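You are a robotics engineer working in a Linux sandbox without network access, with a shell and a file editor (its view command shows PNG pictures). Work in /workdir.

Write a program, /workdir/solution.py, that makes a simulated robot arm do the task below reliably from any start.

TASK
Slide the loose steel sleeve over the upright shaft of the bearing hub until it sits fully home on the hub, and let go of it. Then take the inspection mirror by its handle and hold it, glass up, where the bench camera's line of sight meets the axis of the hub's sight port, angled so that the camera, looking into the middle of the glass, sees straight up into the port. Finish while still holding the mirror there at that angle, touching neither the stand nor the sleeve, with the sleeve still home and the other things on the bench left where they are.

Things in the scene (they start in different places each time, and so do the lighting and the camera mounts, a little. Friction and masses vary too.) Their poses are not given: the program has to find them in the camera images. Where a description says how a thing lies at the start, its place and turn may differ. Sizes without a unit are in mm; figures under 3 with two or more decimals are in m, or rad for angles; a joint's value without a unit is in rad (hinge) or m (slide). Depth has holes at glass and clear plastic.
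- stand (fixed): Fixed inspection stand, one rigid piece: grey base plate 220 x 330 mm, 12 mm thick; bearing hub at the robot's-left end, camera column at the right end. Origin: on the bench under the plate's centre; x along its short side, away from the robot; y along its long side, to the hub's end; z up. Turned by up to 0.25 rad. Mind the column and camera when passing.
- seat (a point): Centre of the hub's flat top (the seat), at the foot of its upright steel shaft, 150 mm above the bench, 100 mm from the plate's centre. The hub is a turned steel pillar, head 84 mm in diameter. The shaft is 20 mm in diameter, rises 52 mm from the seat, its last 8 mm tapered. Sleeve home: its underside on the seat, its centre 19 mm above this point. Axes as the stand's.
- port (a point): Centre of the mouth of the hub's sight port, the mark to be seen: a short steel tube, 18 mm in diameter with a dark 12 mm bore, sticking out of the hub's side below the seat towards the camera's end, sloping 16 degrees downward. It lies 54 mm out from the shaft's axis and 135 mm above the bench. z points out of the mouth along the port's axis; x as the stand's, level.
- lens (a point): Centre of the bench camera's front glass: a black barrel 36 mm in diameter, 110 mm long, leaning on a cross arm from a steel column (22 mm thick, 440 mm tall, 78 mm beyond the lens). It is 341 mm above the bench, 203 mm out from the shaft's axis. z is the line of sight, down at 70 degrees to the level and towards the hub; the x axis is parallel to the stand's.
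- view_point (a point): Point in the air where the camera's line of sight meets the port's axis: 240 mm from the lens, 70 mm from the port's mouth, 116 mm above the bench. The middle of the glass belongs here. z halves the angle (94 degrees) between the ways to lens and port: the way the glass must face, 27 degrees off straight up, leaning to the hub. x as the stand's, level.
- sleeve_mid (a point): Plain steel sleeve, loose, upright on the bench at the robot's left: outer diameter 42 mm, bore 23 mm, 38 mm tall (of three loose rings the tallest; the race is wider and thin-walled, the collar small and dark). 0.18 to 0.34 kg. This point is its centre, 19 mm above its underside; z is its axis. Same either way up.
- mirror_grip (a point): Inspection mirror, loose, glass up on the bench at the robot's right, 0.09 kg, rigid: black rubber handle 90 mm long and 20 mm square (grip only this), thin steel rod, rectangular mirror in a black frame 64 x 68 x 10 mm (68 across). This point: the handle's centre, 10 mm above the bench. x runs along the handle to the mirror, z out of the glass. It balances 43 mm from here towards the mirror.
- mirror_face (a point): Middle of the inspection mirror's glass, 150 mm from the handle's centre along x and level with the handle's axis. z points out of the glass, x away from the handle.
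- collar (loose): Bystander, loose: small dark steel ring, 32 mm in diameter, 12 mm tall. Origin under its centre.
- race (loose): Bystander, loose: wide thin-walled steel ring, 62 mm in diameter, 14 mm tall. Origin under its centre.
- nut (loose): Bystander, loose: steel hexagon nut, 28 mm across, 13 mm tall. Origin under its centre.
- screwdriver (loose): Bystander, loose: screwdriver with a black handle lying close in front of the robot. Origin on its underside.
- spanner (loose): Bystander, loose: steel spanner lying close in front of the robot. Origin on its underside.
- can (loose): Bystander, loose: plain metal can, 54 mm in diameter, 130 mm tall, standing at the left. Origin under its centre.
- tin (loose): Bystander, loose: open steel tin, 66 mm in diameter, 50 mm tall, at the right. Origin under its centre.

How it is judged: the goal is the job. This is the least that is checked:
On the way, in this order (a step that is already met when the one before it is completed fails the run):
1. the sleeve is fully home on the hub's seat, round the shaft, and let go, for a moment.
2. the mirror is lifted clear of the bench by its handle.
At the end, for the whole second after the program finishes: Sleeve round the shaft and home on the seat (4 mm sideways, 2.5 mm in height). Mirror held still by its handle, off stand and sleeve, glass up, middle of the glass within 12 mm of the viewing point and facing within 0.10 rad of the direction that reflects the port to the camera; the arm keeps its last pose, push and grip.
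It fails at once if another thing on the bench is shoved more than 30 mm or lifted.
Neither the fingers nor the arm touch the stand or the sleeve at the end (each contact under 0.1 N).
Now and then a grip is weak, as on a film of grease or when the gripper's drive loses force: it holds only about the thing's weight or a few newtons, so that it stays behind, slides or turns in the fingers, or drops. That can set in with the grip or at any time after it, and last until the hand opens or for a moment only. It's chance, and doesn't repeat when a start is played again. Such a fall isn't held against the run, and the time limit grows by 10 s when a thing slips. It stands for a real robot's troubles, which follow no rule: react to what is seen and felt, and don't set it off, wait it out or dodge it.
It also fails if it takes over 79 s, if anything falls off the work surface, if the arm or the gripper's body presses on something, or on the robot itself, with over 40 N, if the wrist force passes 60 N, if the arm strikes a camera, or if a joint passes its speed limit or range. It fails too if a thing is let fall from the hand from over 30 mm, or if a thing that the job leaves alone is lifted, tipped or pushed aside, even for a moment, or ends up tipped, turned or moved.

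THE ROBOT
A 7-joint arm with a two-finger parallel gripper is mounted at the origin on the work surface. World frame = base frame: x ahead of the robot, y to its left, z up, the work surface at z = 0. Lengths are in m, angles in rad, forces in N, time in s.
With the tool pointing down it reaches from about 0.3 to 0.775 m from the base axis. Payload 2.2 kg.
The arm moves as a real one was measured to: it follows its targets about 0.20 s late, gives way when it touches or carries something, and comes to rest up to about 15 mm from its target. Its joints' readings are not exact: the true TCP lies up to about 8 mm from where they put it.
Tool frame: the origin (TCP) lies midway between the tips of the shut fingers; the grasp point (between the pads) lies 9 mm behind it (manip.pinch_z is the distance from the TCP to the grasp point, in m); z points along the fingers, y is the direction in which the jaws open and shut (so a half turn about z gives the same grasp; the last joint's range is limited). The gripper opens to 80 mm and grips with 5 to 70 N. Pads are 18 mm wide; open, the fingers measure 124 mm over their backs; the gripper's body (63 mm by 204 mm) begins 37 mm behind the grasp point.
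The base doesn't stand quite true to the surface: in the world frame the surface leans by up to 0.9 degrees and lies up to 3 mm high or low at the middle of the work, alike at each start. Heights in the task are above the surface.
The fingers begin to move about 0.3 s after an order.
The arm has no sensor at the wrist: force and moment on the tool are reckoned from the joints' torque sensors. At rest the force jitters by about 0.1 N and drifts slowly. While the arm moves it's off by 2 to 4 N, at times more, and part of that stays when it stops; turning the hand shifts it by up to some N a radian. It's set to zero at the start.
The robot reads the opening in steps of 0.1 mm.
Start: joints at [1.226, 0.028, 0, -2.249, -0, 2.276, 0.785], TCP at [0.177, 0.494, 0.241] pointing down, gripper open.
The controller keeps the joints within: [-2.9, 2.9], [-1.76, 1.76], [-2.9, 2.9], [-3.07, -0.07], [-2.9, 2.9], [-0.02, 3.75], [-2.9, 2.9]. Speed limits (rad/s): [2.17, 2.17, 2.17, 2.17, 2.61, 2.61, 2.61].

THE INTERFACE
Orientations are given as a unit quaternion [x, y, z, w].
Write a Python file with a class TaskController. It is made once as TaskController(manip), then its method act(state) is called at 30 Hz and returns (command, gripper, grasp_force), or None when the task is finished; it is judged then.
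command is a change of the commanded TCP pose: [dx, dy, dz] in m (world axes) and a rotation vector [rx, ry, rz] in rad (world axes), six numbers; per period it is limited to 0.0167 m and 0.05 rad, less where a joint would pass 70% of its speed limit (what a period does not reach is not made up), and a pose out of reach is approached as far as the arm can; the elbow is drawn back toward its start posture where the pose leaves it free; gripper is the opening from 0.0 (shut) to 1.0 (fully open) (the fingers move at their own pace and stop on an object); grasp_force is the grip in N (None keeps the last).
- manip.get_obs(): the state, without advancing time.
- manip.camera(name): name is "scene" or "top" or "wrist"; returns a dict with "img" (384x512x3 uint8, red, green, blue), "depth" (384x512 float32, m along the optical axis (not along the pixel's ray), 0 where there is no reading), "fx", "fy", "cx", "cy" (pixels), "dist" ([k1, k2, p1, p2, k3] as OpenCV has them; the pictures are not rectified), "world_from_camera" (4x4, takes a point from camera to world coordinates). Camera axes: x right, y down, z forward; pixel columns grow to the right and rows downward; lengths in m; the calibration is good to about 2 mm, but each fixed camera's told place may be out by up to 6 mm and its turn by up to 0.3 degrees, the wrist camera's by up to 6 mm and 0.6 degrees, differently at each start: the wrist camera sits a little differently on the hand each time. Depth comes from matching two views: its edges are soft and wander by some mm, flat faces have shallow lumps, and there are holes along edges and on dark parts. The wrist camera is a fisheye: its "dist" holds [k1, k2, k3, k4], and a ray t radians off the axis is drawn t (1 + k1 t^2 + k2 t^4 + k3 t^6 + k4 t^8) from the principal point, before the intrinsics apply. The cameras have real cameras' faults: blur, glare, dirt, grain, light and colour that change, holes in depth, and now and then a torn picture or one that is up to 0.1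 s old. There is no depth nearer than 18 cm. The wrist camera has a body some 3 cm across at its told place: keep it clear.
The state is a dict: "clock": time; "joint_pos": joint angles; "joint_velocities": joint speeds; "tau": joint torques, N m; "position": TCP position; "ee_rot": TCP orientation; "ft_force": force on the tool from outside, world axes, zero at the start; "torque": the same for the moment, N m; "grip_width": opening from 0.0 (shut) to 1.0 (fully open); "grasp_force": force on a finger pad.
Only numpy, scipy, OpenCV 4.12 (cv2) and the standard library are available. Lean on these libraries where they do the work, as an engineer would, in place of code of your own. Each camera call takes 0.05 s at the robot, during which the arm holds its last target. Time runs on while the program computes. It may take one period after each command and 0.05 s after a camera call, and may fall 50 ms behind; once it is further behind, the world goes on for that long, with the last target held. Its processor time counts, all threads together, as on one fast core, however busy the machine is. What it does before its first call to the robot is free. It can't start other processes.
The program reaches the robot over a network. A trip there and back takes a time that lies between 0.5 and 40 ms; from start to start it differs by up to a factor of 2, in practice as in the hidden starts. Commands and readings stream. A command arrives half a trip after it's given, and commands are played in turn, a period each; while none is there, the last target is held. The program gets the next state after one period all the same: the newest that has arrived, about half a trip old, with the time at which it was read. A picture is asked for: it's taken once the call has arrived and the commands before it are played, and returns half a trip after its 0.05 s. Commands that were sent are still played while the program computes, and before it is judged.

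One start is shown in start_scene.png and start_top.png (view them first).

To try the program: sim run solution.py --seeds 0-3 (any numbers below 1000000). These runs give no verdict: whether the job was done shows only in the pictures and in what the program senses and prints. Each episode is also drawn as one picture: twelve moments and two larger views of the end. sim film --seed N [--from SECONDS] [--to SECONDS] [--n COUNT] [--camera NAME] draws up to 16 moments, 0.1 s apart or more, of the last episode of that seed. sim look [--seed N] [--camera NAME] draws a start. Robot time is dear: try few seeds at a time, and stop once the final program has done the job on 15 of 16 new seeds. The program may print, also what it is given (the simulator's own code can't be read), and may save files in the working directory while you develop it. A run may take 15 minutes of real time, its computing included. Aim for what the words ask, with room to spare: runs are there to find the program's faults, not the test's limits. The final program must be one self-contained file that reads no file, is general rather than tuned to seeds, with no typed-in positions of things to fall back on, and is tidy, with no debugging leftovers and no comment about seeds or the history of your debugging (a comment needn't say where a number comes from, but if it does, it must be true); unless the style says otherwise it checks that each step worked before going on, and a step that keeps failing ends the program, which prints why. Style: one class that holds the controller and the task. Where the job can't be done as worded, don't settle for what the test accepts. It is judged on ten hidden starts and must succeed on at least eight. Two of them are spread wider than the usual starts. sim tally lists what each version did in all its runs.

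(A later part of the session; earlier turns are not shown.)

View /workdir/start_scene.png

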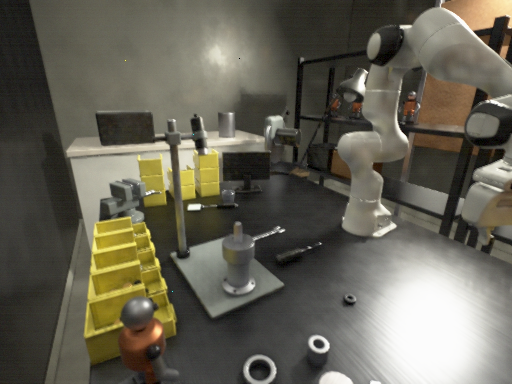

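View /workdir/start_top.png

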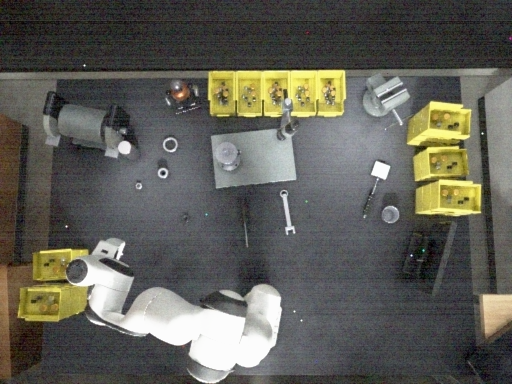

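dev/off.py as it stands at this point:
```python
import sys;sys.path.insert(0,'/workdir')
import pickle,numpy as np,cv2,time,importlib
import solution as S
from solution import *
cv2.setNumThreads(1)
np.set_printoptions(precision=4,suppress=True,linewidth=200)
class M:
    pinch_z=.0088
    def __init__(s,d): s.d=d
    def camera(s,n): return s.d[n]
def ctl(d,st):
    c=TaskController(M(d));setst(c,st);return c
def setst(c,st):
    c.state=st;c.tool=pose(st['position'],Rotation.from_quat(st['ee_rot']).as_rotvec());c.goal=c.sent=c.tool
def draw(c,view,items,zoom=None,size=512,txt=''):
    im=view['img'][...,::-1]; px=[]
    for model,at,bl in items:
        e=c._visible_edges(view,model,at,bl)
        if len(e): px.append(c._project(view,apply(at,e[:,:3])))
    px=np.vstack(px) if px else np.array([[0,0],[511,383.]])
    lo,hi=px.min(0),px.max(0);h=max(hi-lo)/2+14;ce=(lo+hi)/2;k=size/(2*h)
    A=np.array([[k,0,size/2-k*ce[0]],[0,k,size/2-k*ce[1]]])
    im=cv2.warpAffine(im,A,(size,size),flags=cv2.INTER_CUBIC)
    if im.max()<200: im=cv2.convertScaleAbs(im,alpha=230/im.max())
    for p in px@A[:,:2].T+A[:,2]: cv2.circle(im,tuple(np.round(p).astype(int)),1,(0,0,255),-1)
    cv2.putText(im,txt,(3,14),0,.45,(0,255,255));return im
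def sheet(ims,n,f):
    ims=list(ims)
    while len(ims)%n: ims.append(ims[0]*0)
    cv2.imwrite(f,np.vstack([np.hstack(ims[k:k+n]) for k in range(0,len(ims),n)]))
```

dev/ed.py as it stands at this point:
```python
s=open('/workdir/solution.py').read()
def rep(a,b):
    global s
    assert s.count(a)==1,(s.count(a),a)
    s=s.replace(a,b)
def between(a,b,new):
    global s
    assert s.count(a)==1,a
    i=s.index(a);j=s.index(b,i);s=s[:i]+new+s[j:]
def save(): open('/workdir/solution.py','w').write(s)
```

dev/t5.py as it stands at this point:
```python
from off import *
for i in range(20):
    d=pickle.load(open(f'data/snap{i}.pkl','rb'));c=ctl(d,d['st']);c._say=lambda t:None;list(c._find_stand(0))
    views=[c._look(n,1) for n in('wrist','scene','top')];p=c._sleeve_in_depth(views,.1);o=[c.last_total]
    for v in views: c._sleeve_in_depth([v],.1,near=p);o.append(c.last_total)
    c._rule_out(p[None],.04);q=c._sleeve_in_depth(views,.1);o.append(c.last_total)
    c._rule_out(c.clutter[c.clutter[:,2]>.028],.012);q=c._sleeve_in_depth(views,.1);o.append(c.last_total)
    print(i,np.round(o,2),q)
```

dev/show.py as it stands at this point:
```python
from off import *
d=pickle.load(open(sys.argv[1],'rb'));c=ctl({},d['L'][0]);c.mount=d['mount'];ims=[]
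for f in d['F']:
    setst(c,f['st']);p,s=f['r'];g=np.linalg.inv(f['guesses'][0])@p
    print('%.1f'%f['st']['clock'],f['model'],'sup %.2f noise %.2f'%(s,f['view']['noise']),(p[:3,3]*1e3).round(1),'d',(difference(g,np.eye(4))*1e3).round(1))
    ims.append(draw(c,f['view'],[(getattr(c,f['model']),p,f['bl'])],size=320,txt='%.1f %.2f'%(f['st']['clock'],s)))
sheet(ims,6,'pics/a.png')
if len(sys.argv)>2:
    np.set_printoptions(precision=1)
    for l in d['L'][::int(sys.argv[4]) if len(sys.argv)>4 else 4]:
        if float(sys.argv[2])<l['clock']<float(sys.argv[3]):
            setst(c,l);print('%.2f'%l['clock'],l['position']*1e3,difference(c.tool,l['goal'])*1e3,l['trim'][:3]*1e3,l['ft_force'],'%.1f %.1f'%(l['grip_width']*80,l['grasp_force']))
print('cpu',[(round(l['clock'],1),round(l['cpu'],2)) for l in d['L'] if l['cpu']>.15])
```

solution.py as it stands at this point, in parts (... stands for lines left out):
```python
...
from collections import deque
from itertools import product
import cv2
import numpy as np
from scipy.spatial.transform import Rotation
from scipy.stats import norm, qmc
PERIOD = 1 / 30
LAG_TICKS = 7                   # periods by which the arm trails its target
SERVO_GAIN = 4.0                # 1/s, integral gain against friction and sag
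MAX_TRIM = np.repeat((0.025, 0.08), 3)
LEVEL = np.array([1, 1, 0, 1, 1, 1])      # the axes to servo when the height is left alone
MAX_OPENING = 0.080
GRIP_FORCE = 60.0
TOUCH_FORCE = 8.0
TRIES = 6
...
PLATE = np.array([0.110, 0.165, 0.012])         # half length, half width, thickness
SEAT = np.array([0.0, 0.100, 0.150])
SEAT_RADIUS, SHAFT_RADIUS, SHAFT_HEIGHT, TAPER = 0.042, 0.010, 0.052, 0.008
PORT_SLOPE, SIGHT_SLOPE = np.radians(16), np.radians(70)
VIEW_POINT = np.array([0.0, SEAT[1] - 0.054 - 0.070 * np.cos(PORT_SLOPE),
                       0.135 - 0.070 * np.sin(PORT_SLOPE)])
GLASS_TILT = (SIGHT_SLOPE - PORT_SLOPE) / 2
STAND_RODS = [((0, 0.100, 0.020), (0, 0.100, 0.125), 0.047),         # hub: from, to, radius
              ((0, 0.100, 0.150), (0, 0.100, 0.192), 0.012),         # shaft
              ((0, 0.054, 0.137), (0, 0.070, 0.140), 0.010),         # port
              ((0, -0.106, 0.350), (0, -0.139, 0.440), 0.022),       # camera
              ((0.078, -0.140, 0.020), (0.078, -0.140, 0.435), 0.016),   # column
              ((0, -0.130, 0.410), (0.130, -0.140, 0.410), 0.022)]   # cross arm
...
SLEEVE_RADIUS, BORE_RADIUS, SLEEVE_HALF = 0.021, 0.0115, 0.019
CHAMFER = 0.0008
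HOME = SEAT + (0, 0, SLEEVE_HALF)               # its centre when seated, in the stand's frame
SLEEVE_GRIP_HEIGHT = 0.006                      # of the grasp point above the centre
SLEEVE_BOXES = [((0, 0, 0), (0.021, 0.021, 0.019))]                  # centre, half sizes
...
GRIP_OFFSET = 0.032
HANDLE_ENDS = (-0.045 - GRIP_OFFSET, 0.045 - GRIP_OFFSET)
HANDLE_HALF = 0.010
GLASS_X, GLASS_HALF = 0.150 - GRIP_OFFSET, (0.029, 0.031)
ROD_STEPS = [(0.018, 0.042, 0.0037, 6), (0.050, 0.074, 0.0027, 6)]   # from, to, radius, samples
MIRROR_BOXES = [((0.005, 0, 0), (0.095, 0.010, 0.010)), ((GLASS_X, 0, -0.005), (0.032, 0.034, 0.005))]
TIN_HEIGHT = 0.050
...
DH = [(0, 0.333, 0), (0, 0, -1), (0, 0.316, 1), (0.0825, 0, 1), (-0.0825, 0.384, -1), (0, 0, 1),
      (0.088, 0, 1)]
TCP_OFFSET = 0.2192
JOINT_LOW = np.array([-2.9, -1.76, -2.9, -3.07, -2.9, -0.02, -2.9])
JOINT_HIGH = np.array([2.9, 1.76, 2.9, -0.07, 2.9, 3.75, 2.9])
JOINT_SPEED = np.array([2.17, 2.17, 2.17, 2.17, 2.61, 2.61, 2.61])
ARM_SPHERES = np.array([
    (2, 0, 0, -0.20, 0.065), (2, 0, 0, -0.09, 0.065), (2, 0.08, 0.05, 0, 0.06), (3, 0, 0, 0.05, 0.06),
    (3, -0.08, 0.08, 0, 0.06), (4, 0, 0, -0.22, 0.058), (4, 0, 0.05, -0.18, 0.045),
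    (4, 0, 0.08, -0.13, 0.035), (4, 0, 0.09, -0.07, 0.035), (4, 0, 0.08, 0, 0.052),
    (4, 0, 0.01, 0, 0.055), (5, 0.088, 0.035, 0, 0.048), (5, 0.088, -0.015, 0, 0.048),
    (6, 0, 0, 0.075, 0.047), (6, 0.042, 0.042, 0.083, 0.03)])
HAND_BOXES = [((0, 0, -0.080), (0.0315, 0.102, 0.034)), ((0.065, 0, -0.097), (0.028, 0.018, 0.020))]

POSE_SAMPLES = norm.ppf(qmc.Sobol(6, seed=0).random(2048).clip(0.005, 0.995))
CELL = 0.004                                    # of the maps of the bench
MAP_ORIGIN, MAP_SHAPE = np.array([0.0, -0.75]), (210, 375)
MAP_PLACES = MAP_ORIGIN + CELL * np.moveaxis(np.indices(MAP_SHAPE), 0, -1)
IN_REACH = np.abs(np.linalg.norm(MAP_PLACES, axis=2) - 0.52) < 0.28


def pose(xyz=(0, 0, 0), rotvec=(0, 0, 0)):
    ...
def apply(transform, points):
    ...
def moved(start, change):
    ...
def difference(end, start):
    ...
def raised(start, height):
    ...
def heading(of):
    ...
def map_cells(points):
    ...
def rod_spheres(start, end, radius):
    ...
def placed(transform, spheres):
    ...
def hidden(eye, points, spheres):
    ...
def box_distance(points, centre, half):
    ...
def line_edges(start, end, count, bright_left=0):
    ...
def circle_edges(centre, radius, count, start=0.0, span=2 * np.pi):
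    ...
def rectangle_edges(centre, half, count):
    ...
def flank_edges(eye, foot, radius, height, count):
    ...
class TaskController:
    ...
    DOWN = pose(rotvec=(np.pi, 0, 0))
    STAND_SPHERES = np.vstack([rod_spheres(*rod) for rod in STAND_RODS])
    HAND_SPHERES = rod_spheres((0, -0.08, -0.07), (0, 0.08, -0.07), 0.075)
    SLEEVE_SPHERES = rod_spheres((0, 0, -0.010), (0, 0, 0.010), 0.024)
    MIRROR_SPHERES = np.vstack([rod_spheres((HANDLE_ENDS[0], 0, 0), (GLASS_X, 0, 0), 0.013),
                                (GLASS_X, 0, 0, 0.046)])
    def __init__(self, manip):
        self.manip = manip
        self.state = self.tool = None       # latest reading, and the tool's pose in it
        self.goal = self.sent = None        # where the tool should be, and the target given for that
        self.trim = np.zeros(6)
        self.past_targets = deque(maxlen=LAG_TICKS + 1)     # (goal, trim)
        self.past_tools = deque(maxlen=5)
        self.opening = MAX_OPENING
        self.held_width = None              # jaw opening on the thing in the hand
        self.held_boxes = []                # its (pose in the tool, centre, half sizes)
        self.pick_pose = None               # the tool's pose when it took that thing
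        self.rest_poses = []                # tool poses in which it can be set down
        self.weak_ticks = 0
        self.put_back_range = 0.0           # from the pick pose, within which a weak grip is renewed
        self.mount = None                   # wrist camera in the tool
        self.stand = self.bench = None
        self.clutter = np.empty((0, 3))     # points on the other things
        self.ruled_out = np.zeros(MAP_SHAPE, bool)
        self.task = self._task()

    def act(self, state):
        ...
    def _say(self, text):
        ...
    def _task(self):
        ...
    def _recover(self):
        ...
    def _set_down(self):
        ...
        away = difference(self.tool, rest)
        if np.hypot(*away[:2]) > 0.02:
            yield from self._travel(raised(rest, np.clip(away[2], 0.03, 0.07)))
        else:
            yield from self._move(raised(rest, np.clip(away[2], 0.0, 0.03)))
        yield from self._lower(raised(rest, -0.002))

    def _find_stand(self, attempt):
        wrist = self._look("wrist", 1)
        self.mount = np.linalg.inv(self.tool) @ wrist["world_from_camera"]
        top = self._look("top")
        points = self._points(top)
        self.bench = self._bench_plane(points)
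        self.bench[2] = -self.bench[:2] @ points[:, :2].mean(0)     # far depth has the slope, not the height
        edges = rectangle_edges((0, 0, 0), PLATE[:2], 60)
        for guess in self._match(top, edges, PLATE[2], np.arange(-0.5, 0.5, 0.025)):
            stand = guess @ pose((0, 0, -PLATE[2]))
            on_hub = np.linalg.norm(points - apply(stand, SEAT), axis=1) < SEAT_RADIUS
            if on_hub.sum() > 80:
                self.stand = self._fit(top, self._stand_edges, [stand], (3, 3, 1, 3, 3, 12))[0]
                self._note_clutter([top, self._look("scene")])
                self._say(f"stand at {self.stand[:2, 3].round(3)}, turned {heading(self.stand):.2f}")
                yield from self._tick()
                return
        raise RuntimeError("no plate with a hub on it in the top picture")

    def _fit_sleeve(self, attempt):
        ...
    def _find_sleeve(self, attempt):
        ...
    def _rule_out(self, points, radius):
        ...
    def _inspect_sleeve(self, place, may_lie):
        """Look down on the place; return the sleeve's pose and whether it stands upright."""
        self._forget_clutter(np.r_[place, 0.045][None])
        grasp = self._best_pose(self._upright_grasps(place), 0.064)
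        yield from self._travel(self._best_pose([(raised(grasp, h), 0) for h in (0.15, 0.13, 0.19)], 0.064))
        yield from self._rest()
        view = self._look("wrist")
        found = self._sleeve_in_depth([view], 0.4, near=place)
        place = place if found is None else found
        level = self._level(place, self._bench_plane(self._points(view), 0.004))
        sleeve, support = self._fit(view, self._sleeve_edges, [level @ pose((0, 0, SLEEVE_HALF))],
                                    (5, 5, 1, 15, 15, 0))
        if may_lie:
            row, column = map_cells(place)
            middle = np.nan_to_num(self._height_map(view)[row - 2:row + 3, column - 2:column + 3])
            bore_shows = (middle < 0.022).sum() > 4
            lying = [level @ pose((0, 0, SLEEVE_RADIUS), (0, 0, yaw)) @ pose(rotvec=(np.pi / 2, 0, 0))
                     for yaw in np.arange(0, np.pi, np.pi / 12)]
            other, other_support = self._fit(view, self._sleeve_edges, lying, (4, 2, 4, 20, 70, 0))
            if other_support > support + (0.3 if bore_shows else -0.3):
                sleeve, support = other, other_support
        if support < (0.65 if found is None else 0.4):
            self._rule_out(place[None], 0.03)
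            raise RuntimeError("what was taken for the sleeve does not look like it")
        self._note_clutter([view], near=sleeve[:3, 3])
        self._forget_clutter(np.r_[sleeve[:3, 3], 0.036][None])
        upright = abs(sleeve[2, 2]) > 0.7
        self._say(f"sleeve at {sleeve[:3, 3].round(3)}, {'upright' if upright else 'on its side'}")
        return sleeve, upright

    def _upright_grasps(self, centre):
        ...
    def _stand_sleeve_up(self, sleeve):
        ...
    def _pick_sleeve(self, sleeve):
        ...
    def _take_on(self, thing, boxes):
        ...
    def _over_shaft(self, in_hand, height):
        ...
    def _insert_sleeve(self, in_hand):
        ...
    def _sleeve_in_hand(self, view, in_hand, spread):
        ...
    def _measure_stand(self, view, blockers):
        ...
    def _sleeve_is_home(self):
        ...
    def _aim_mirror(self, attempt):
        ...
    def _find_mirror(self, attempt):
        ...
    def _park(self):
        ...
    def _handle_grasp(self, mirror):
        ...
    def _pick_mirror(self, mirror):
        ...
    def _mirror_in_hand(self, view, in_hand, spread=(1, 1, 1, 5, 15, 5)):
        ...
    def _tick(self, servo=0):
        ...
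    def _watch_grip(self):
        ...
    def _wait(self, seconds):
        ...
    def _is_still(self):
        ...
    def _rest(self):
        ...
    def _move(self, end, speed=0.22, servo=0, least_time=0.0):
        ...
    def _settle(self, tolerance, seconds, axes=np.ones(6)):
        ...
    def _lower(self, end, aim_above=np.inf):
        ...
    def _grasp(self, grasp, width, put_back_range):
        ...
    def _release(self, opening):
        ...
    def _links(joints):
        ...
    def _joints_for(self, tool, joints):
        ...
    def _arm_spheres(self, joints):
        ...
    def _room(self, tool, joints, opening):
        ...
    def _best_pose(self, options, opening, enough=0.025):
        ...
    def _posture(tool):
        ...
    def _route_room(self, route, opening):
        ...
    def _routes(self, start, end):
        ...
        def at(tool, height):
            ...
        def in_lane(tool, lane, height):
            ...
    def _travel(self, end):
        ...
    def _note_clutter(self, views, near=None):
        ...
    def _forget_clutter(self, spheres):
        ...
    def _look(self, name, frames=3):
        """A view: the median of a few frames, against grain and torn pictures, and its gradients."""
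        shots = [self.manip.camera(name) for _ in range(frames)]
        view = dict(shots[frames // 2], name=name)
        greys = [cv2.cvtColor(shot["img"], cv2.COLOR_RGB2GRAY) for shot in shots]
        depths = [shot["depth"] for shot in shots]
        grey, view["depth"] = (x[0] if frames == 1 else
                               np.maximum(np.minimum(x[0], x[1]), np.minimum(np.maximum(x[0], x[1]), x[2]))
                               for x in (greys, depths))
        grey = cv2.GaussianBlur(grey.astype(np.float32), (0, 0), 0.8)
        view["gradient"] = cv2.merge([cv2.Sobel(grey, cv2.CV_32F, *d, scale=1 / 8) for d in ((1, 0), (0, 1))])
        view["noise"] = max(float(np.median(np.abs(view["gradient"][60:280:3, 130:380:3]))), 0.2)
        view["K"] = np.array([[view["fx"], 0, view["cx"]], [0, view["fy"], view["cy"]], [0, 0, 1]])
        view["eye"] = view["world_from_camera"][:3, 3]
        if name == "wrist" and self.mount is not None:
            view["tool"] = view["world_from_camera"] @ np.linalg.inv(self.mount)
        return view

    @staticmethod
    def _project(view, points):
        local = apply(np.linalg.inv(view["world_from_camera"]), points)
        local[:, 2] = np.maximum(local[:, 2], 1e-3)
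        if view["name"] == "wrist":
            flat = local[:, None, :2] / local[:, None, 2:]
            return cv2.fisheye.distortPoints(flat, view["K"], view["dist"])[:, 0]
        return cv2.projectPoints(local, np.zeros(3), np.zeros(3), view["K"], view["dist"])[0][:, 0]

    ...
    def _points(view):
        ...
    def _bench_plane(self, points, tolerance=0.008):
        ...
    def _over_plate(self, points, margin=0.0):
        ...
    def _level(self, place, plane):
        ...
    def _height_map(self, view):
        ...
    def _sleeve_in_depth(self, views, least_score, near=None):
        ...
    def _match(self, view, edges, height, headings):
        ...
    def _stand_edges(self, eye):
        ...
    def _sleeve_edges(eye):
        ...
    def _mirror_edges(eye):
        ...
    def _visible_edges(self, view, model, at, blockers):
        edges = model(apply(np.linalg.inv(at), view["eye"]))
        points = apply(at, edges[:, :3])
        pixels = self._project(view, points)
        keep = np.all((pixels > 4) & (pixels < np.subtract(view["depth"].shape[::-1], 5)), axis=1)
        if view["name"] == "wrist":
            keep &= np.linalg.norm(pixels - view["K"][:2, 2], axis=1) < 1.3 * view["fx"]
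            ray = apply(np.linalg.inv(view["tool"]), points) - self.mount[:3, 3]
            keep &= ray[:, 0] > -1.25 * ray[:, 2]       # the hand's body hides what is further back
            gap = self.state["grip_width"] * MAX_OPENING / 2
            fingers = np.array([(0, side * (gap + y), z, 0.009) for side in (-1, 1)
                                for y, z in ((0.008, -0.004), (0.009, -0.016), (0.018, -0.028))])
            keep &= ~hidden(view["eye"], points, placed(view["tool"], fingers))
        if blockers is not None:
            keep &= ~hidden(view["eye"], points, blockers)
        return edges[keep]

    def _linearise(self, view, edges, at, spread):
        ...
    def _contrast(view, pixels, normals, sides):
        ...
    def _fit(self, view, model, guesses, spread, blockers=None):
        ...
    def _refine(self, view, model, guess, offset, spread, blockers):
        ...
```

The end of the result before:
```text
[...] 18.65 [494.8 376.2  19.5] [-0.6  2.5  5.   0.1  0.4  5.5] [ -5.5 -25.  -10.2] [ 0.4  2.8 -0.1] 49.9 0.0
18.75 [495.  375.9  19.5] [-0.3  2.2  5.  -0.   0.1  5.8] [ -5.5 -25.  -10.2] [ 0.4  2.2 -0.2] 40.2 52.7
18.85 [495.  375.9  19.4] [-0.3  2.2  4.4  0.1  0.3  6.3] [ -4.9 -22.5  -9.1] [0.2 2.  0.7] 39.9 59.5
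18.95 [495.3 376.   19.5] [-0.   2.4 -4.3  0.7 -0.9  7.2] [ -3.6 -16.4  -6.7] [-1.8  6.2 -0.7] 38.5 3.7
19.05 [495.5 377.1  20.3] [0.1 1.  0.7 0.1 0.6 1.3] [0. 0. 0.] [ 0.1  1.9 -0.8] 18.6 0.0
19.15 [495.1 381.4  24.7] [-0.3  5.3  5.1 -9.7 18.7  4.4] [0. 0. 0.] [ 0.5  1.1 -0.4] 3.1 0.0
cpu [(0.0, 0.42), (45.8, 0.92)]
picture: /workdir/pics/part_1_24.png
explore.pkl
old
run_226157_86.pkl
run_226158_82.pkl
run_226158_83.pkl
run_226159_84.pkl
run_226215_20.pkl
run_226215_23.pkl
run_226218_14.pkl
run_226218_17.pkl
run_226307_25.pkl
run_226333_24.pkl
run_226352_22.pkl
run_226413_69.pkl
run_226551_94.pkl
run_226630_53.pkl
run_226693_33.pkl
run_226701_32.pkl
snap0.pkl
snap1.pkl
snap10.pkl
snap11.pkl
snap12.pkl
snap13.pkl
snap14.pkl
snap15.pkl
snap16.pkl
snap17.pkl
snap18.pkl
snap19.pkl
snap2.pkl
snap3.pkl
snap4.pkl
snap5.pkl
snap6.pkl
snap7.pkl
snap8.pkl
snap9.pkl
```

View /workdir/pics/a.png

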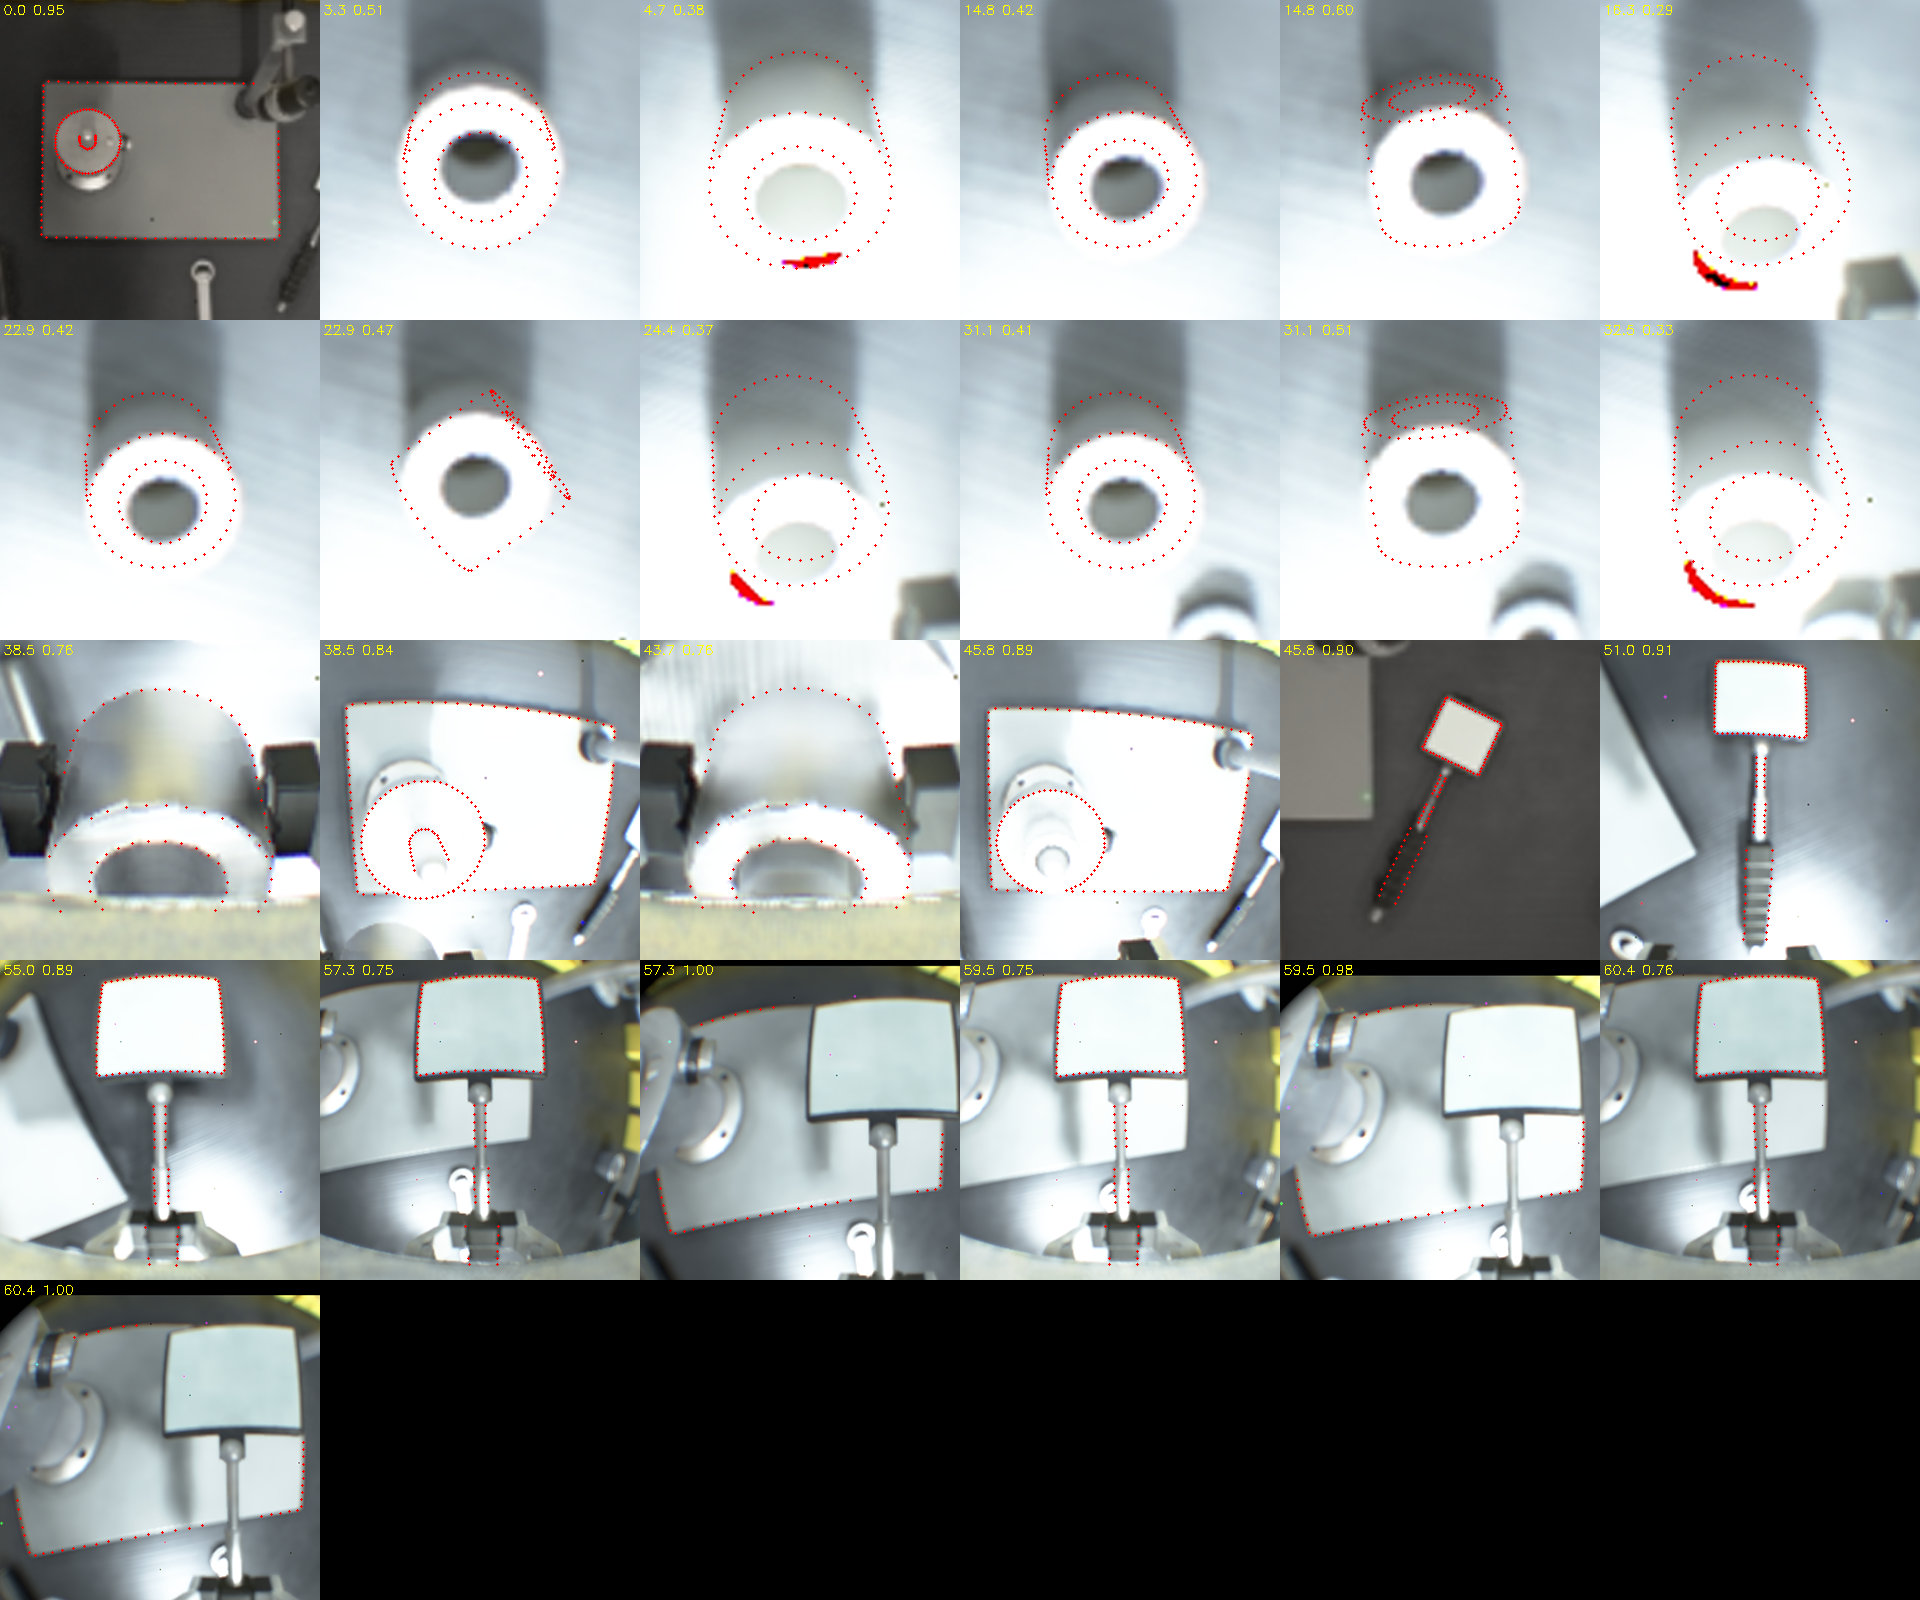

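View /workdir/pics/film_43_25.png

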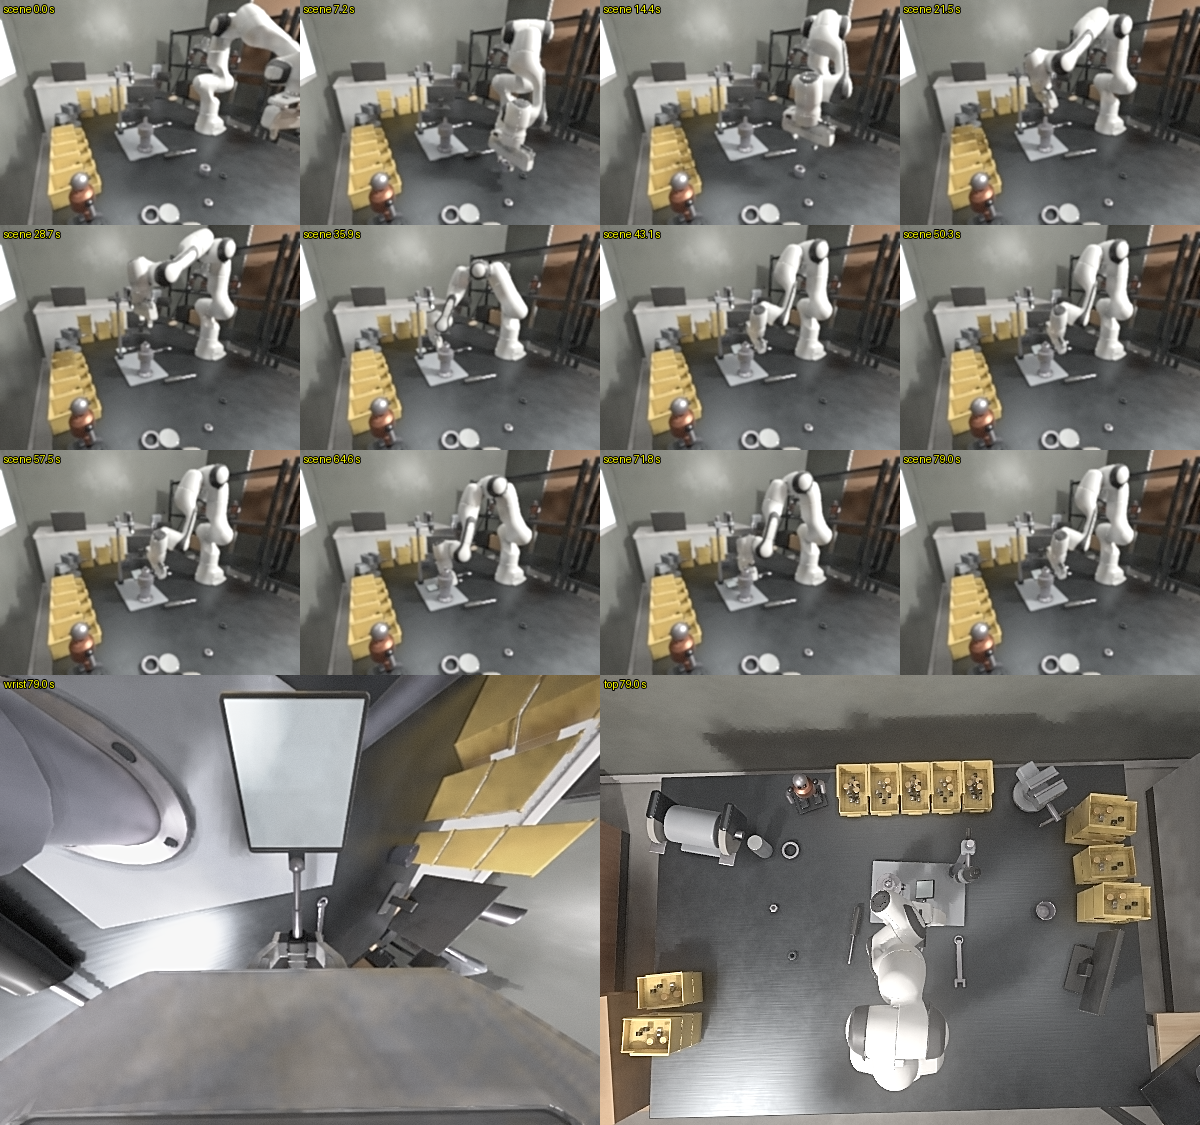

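```bash
cd /workdir; cat > dev/t6.py <<'E'
from off import *
import glob
ims=[]
for i in (13,5,8,15):
    d=pickle.load(open(f'data/snap{i}.pkl','rb'));c=ctl(d,d['st']);v=c._look('wrist',1)
    g=.0001;Y,Z=np.meshgrid(np.arange(-.08,.08,g),np.arange(.005,-.05,-g)[::2]);Y=Y[:,::2];Z=Z[:,::2]
    P=apply(c.tool,np.stack([0*Y+.009,Y,Z],-1).reshape(-1,3))
    im=cv2.remap(v['img'],c._project(v,P).reshape(*Y.shape,2).astype('f4'),None,cv2.INTER_CUBIC)[...,::-1]
    im=cv2.resize(im,None,fx=2,fy=2)
    for y in range(-70,80,10): cv2.line(im,((y+80)*10,0),((y+80)*10,12),(0,0,255));cv2.putText(im,str(y),((y+80)*10-10,24),0,.4,(0,0,255))
    for z in range(0,-50,-10): cv2.line(im,(790,(5-z)*10),(810,(5-z)*10),(0,0,255));cv2.putText(im,str(z),(815,(5-z)*10+4),0,.4,(0,0,255))
    ims.append(im[:430])
cv2.imwrite('pics/a.png',np.vstack(ims))
# depth centroid against edge fit
for fn in sorted(glob.glob('data/old/run*')+glob.glob('data/run*')):
    d=pickle.load(open(fn,'rb'));c=ctl({},d['L'][0]);c.mount=d['mount'];c.stand=d['F'][0]['r'][0];c.bench=np.zeros(3)
    for k,f in enumerate(d['F']):
        if f['model']=='_sleeve_edges' and tuple(f['spread'])==(5,5,1,15,15,0) and f['guesses'][0][1,3]>0:
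            P=c._points(f['view']);pl=c._bench_plane(P,.004);h=P[:,2]-np.c_[P[:,:2],np.ones(len(P))]@pl;p=f['guesses'][0][:3,3]
            m=(np.linalg.norm(P[:,:2]-p[:2],axis=1)<.03)&(h>.031)&(h<.046);cen,r=cv2.minEnclosingCircle(P[m,:2].astype('f4'))
            Rm=f['view']['tool'][:2,:2];e=f['r'][0][:2,3]
            print(fn[-13:-4],'sup %.2f n %d top %.1f r %.1f'%(f['r'][1],m.sum(),np.median(h[m])*1e3,r*1e3),'mean',((P[m,:2].mean(0)-e)@Rm*1e3).round(1),'circ',((cen-e)@Rm*1e3).round(1))
E
python3 dev/t6.py
```

View /workdir/pics/a.png

```text
225117_50 sup 0.79 n 125 top 37.8 r 21.3 mean [0.9 0.5] circ [-0.2  1. ]
225119_49 sup 0.73 n 119 top 37.6 r 20.9 mean [3.6 0.2] circ [1.2 0.2]
225279_66 sup 0.82 n 124 top 37.5 r 20.3 mean [1.1 0.1] circ [0.5 0.5]
225280_64 sup 0.79 n 138 top 37.8 r 20.6 mean [ 2.1 -0. ] circ [1.2 0.5]
225286_67 sup 0.76 n 127 top 37.5 r 21.4 mean [ 2.  -0.2] circ [-0.  -0.1]
225308_62 sup 0.69 n 120 top 37.4 r 20.9 mean [2.6 0.6] circ [0.6 0.3]
225308_62 sup 0.66 n 124 top 37.4 r 20.8 mean [3.  0.4] circ [1.3 0.4]
225322_72 sup 0.80 n 131 top 37.5 r 20.6 mean [2.3 0.1] circ [1.1 0.4]
225329_75 sup 0.73 n 129 top 37.5 r 21.1 mean [ 1.7 -0.3] circ [ 0.2 -0. ]
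226157_86 sup 0.86 n 133 top 37.7 r 21.0 mean [ 2.  -0.3] circ [0.7 0.3]
226158_82 sup 0.84 n 127 top 37.4 r 21.0 mean [2.1 0.5] circ [-0.   0.2]
226158_83 sup 0.72 n 123 top 37.6 r 20.6 mean [ 2.3 -0.5] circ [1.5 0.2]
226159_84 sup 0.74 n 123 top 37.6 r 20.9 mean [2.9 0.4] circ [1.1 0.3]
226215_20 sup 0.85 n 126 top 37.7 r 21.3 mean [1.6 0.3] circ [0.2 0.7]
226215_23 sup 0.70 n 132 top 37.5 r 20.5 mean [2.  0.3] circ [0.8 0.6]
226218_14 sup 0.81 n 130 top 37.7 r 21.4 mean [ 0.9 -0.2] circ [-0.8  1. ]
226218_17 sup 0.82 n 128 top 37.5 r 21.1 mean [ 1.6 -0. ] circ [-0.7  0.5]
226307_25 sup 0.75 n 124 top 37.9 r 21.0 mean [ 0.9 -1.2] circ [-0.  -0.5]
226333_24 sup 0.72 n 123 top 37.6 r 21.2 mean [ 1.5 -0.7] circ [1.5 0.1]
226333_24 sup 0.65 n 126 top 37.5 r 20.5 mean [ 2.5 -1.4] circ [ 1.  -0.6]
226352_22 sup 0.77 n 132 top 37.5 r 20.9 mean [2.1 0.2] circ [ 0.5 -0. ]
226352_22 sup 0.72 n 137 top 37.6 r 21.3 mean [ 2.  -0.5] circ [0.4 0.2]
226352_22 sup 0.73 n 132 top 37.5 r 20.4 mean [2.2 0.1] circ [1.1 1.2]
226413_69 sup 0.61 n 136 top 37.5 r 20.7 mean [ 2.9 -0.3] circ [2.  0.2]
226551_94 sup 0.51 n 125 top 38.0 r 20.8 mean [ 4.5 -0.4] circ [ 2.9 -0.2]
226551_94 sup 0.42 n 106 top 37.8 r 21.3 mean [-0.2  0.8] circ [-2.6  1. ]
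226551_94 sup 0.42 n 111 top 38.0 r 20.7 mean [ 0.  -0.4] circ [-1.9  0.8]
226551_94 sup 0.41 n 109 top 37.8 r 20.7 mean [-0.6  0.7] circ [-2.6  0.9]
226630_53 sup 0.75 n 130 top 37.4 r 21.2 mean [1.6 0.3] circ [-0.4  0.1]
226693_33 sup 0.78 n 127 top 37.6 r 21.0 mean [ 1.6 -0.3] circ [0.1 0.2]
226701_32 sup 0.82 n 125 top 37.5 r 20.5 mean [ 2.1 -0.4] circ [ 1.5 -0.6]
```

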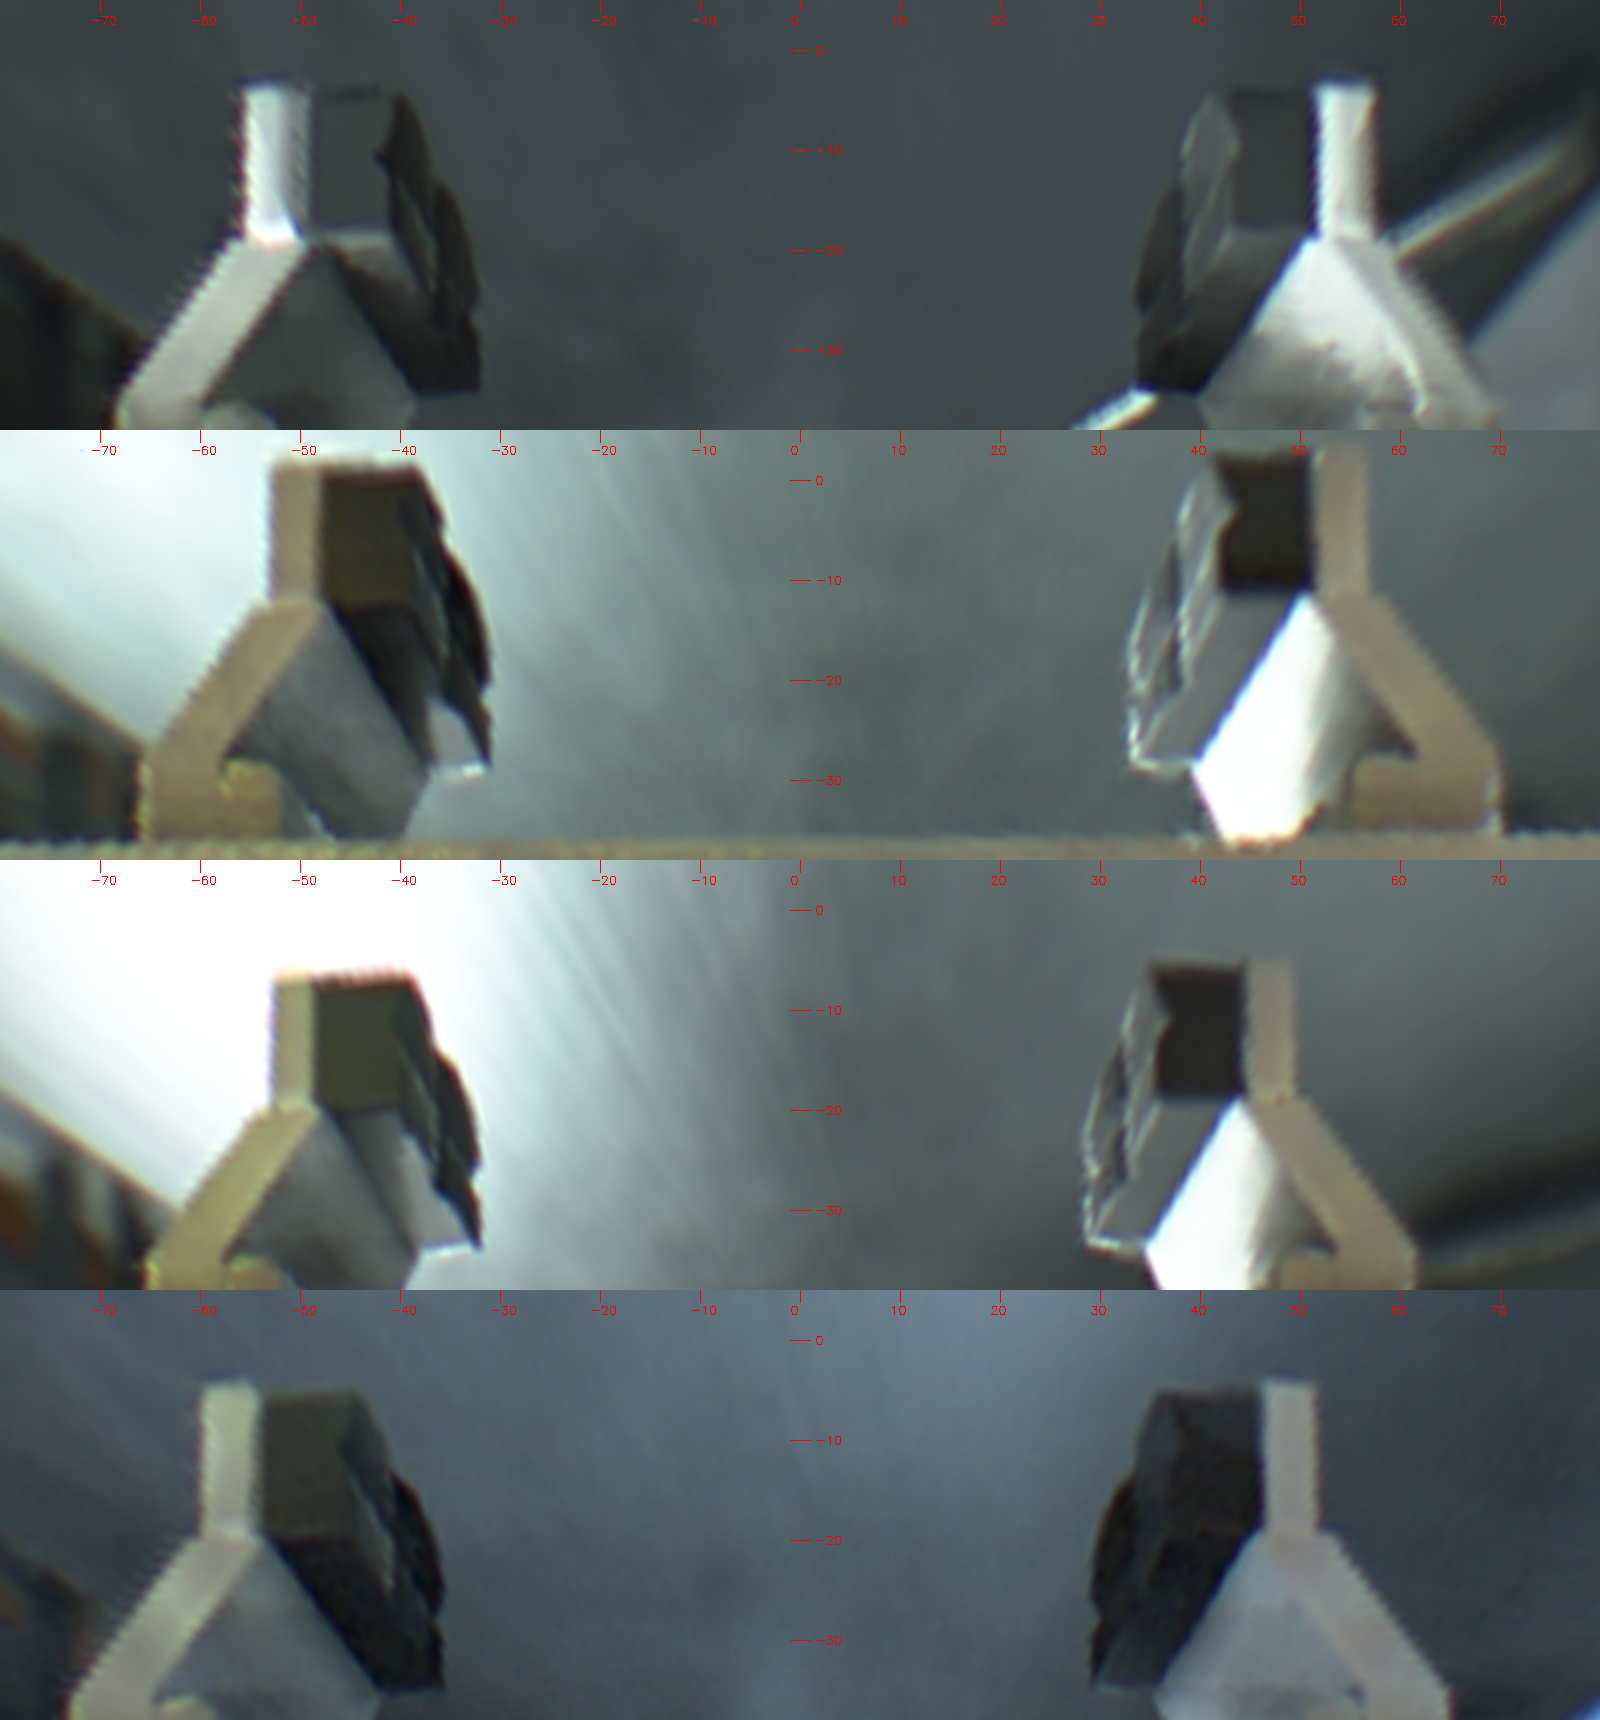

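```bash
cd /workdir/dev; python3 - <<'E'
from ed import *
# camera mount from the fingers
rep("POSE_SAMPLES =","""# Outline of an open finger on the side that faces the wrist camera: x, and strokes from (y, z) to (y, z).
FINGER_FACE = 0.009
FINGER_STROKES = np.array([(49, -3.5, 49, -17), (54.3, -3.5, 54.3, -17), (41, -3, 54, -3),
                           (56, -18.5, 65.5, -32), (50, -19, 58, -31)]) / 1000

POSE_SAMPLES =""")
rep('''        wrist = self._look("wrist", 1)
        self.mount = np.linalg.inv(self.tool) @ wrist["world_from_camera"]
''','''        if self.mount is None:
            self._calibrate_wrist_camera()
''')
rep("    def _find_stand(",'''    def _calibrate_wrist_camera(self):
        """Find where the camera sits on the hand from where it sees the open fingers."""
        view = self._look("wrist")
        self.told_mount = self.mount = np.linalg.inv(self.tool) @ view["world_from_camera"]
        lens = self.mount[:3, 3]
        edges = np.vstack([line_edges((FINGER_FACE, side * y0, z0) - lens, (FINGER_FACE, side * y1, z1) - lens, 10)
                           for side in (-1, 1) for y0, z0, y1, z1 in FINGER_STROKES])
        seen, support = self._fit(view, lambda eye: edges, [self.tool @ pose(lens)], (3, 3, 3, 4, 4, 4))
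        mount = pose(lens) @ np.linalg.inv(seen) @ view["world_from_camera"]
        if support > 0.5 and np.linalg.norm(mount[:3, 3] - lens) < 0.010:
            self.mount = mount
        self._say(f"wrist camera {(1000 * (self.mount[:3, 3] - lens)).round(1)} mm from its told place")

    def _find_stand(''')
rep("        self.mount = None                   # wrist camera in the tool","        self.mount = self.told_mount = None     # wrist camera in the tool")
rep('''        view["eye"] = view["world_from_camera"][:3, 3]
        if name == "wrist" and self.mount is not None:
            view["tool"] = view["world_from_camera"] @ np.linalg.inv(self.mount)
''','''        if name == "wrist" and self.mount is not None:
            view["tool"] = view["world_from_camera"] @ np.linalg.inv(self.told_mount)
            view["world_from_camera"] = view["tool"] @ self.mount
        view["eye"] = view["world_from_camera"][:3, 3]
''')
rep('''        if view["name"] == "wrist":
            keep &= np.linalg.norm''','''        if "tool" in view:
            keep &= np.linalg.norm''')
save()
E
cd ..; cat > dev/t7.py <<'E'
from off import *
ims=[];o=[]
for i in range(20):
    d=pickle.load(open(f'data/snap{i}.pkl','rb'));c=ctl(d,d['st']);c._say=lambda t:None
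    f0=c._fit
    def f(v,m,g,s,b=None):
        r=f0(v,m,g,s,b);ims.append(draw(c,v,[(m,r[0],None)],size=400,txt='%.2f'%r[1])[140:260]);o.append(np.r_[difference(np.linalg.inv(g[0])@r[0],np.eye(4))*1e3,r[1]]);return r
    c._fit=f;c._calibrate_wrist_camera()
o=np.array(o);print(o.round(2),o.mean(0),o.std(0),np.linalg.norm(o[:,:3],axis=1).round(1));sheet(ims,4,'pics/a.png')
E
python3 dev/t7.py
```

View /workdir/pics/a.png

```text
[[-4.25  1.75 -0.2  -2.19 -0.15  2.01  0.96]
 [ 0.96  1.61 -3.14  0.85 -0.87 -1.48  0.96]
 [-1.91 -2.61 -1.21  3.98 -0.5  -2.47  0.87]
 [-2.73  3.47 -2.87  4.65 -1.49 -6.34  0.99]
 [ 0.5   3.16 -4.7   2.08 -0.54 -2.88  0.92]
 [ 1.11  1.5   3.82  1.81 -1.3  -2.96  0.95]
 [ 0.49 -0.38 -2.16  1.64 -0.98 -2.05  0.96]
 [ 4.19  2.5   1.83 -2.48  0.1   2.38  0.95]
 [-3.47 -2.19  1.53  2.47 -1.15 -2.54  0.97]
 [-1.06 -1.11 -2.13 -1.44 -0.86  1.81  0.95]
 [-0.02  3.41 -2.57 -0.86  0.74  0.15  0.95]
 [-4.65  2.46  0.97 -2.12 -0.67  1.24  0.98]
 [ 0.09  3.84 -3.51 -2.1  -0.36  0.99  0.95]
 [ 2.18  0.74 -3.61  0.15  0.74  0.43  0.87]
 [-2.45  2.72 -1.9  -0.07 -0.08 -0.41  0.97]
 [ 1.87 -3.85 -3.87  1.44 -1.24  0.24  0.95]
 [ 3.95  0.01 -4.04 -1.89 -0.6   2.22  0.92]
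 [-2.55  0.04 -3.74 -0.57 -0.93  1.15  0.92]
 [-2.9   1.84 -4.89 -1.26 -0.26  1.09  0.91]
 [-1.53 -1.83 -0.96 -2.29  0.38  3.44  0.99]] [-0.6087  0.8541 -1.8676  0.0898 -0.5005 -0.1977  0.9445] [2.4885 2.1965 2.3245 2.121  0.6286 2.3511 0.0329] [4.6 3.7 3.5 5.3 5.7 4.3 2.2 5.2 4.4 2.6 4.3 5.4 5.2 4.3 4.1 5.8 5.6 4.5 6.  2.6]
```

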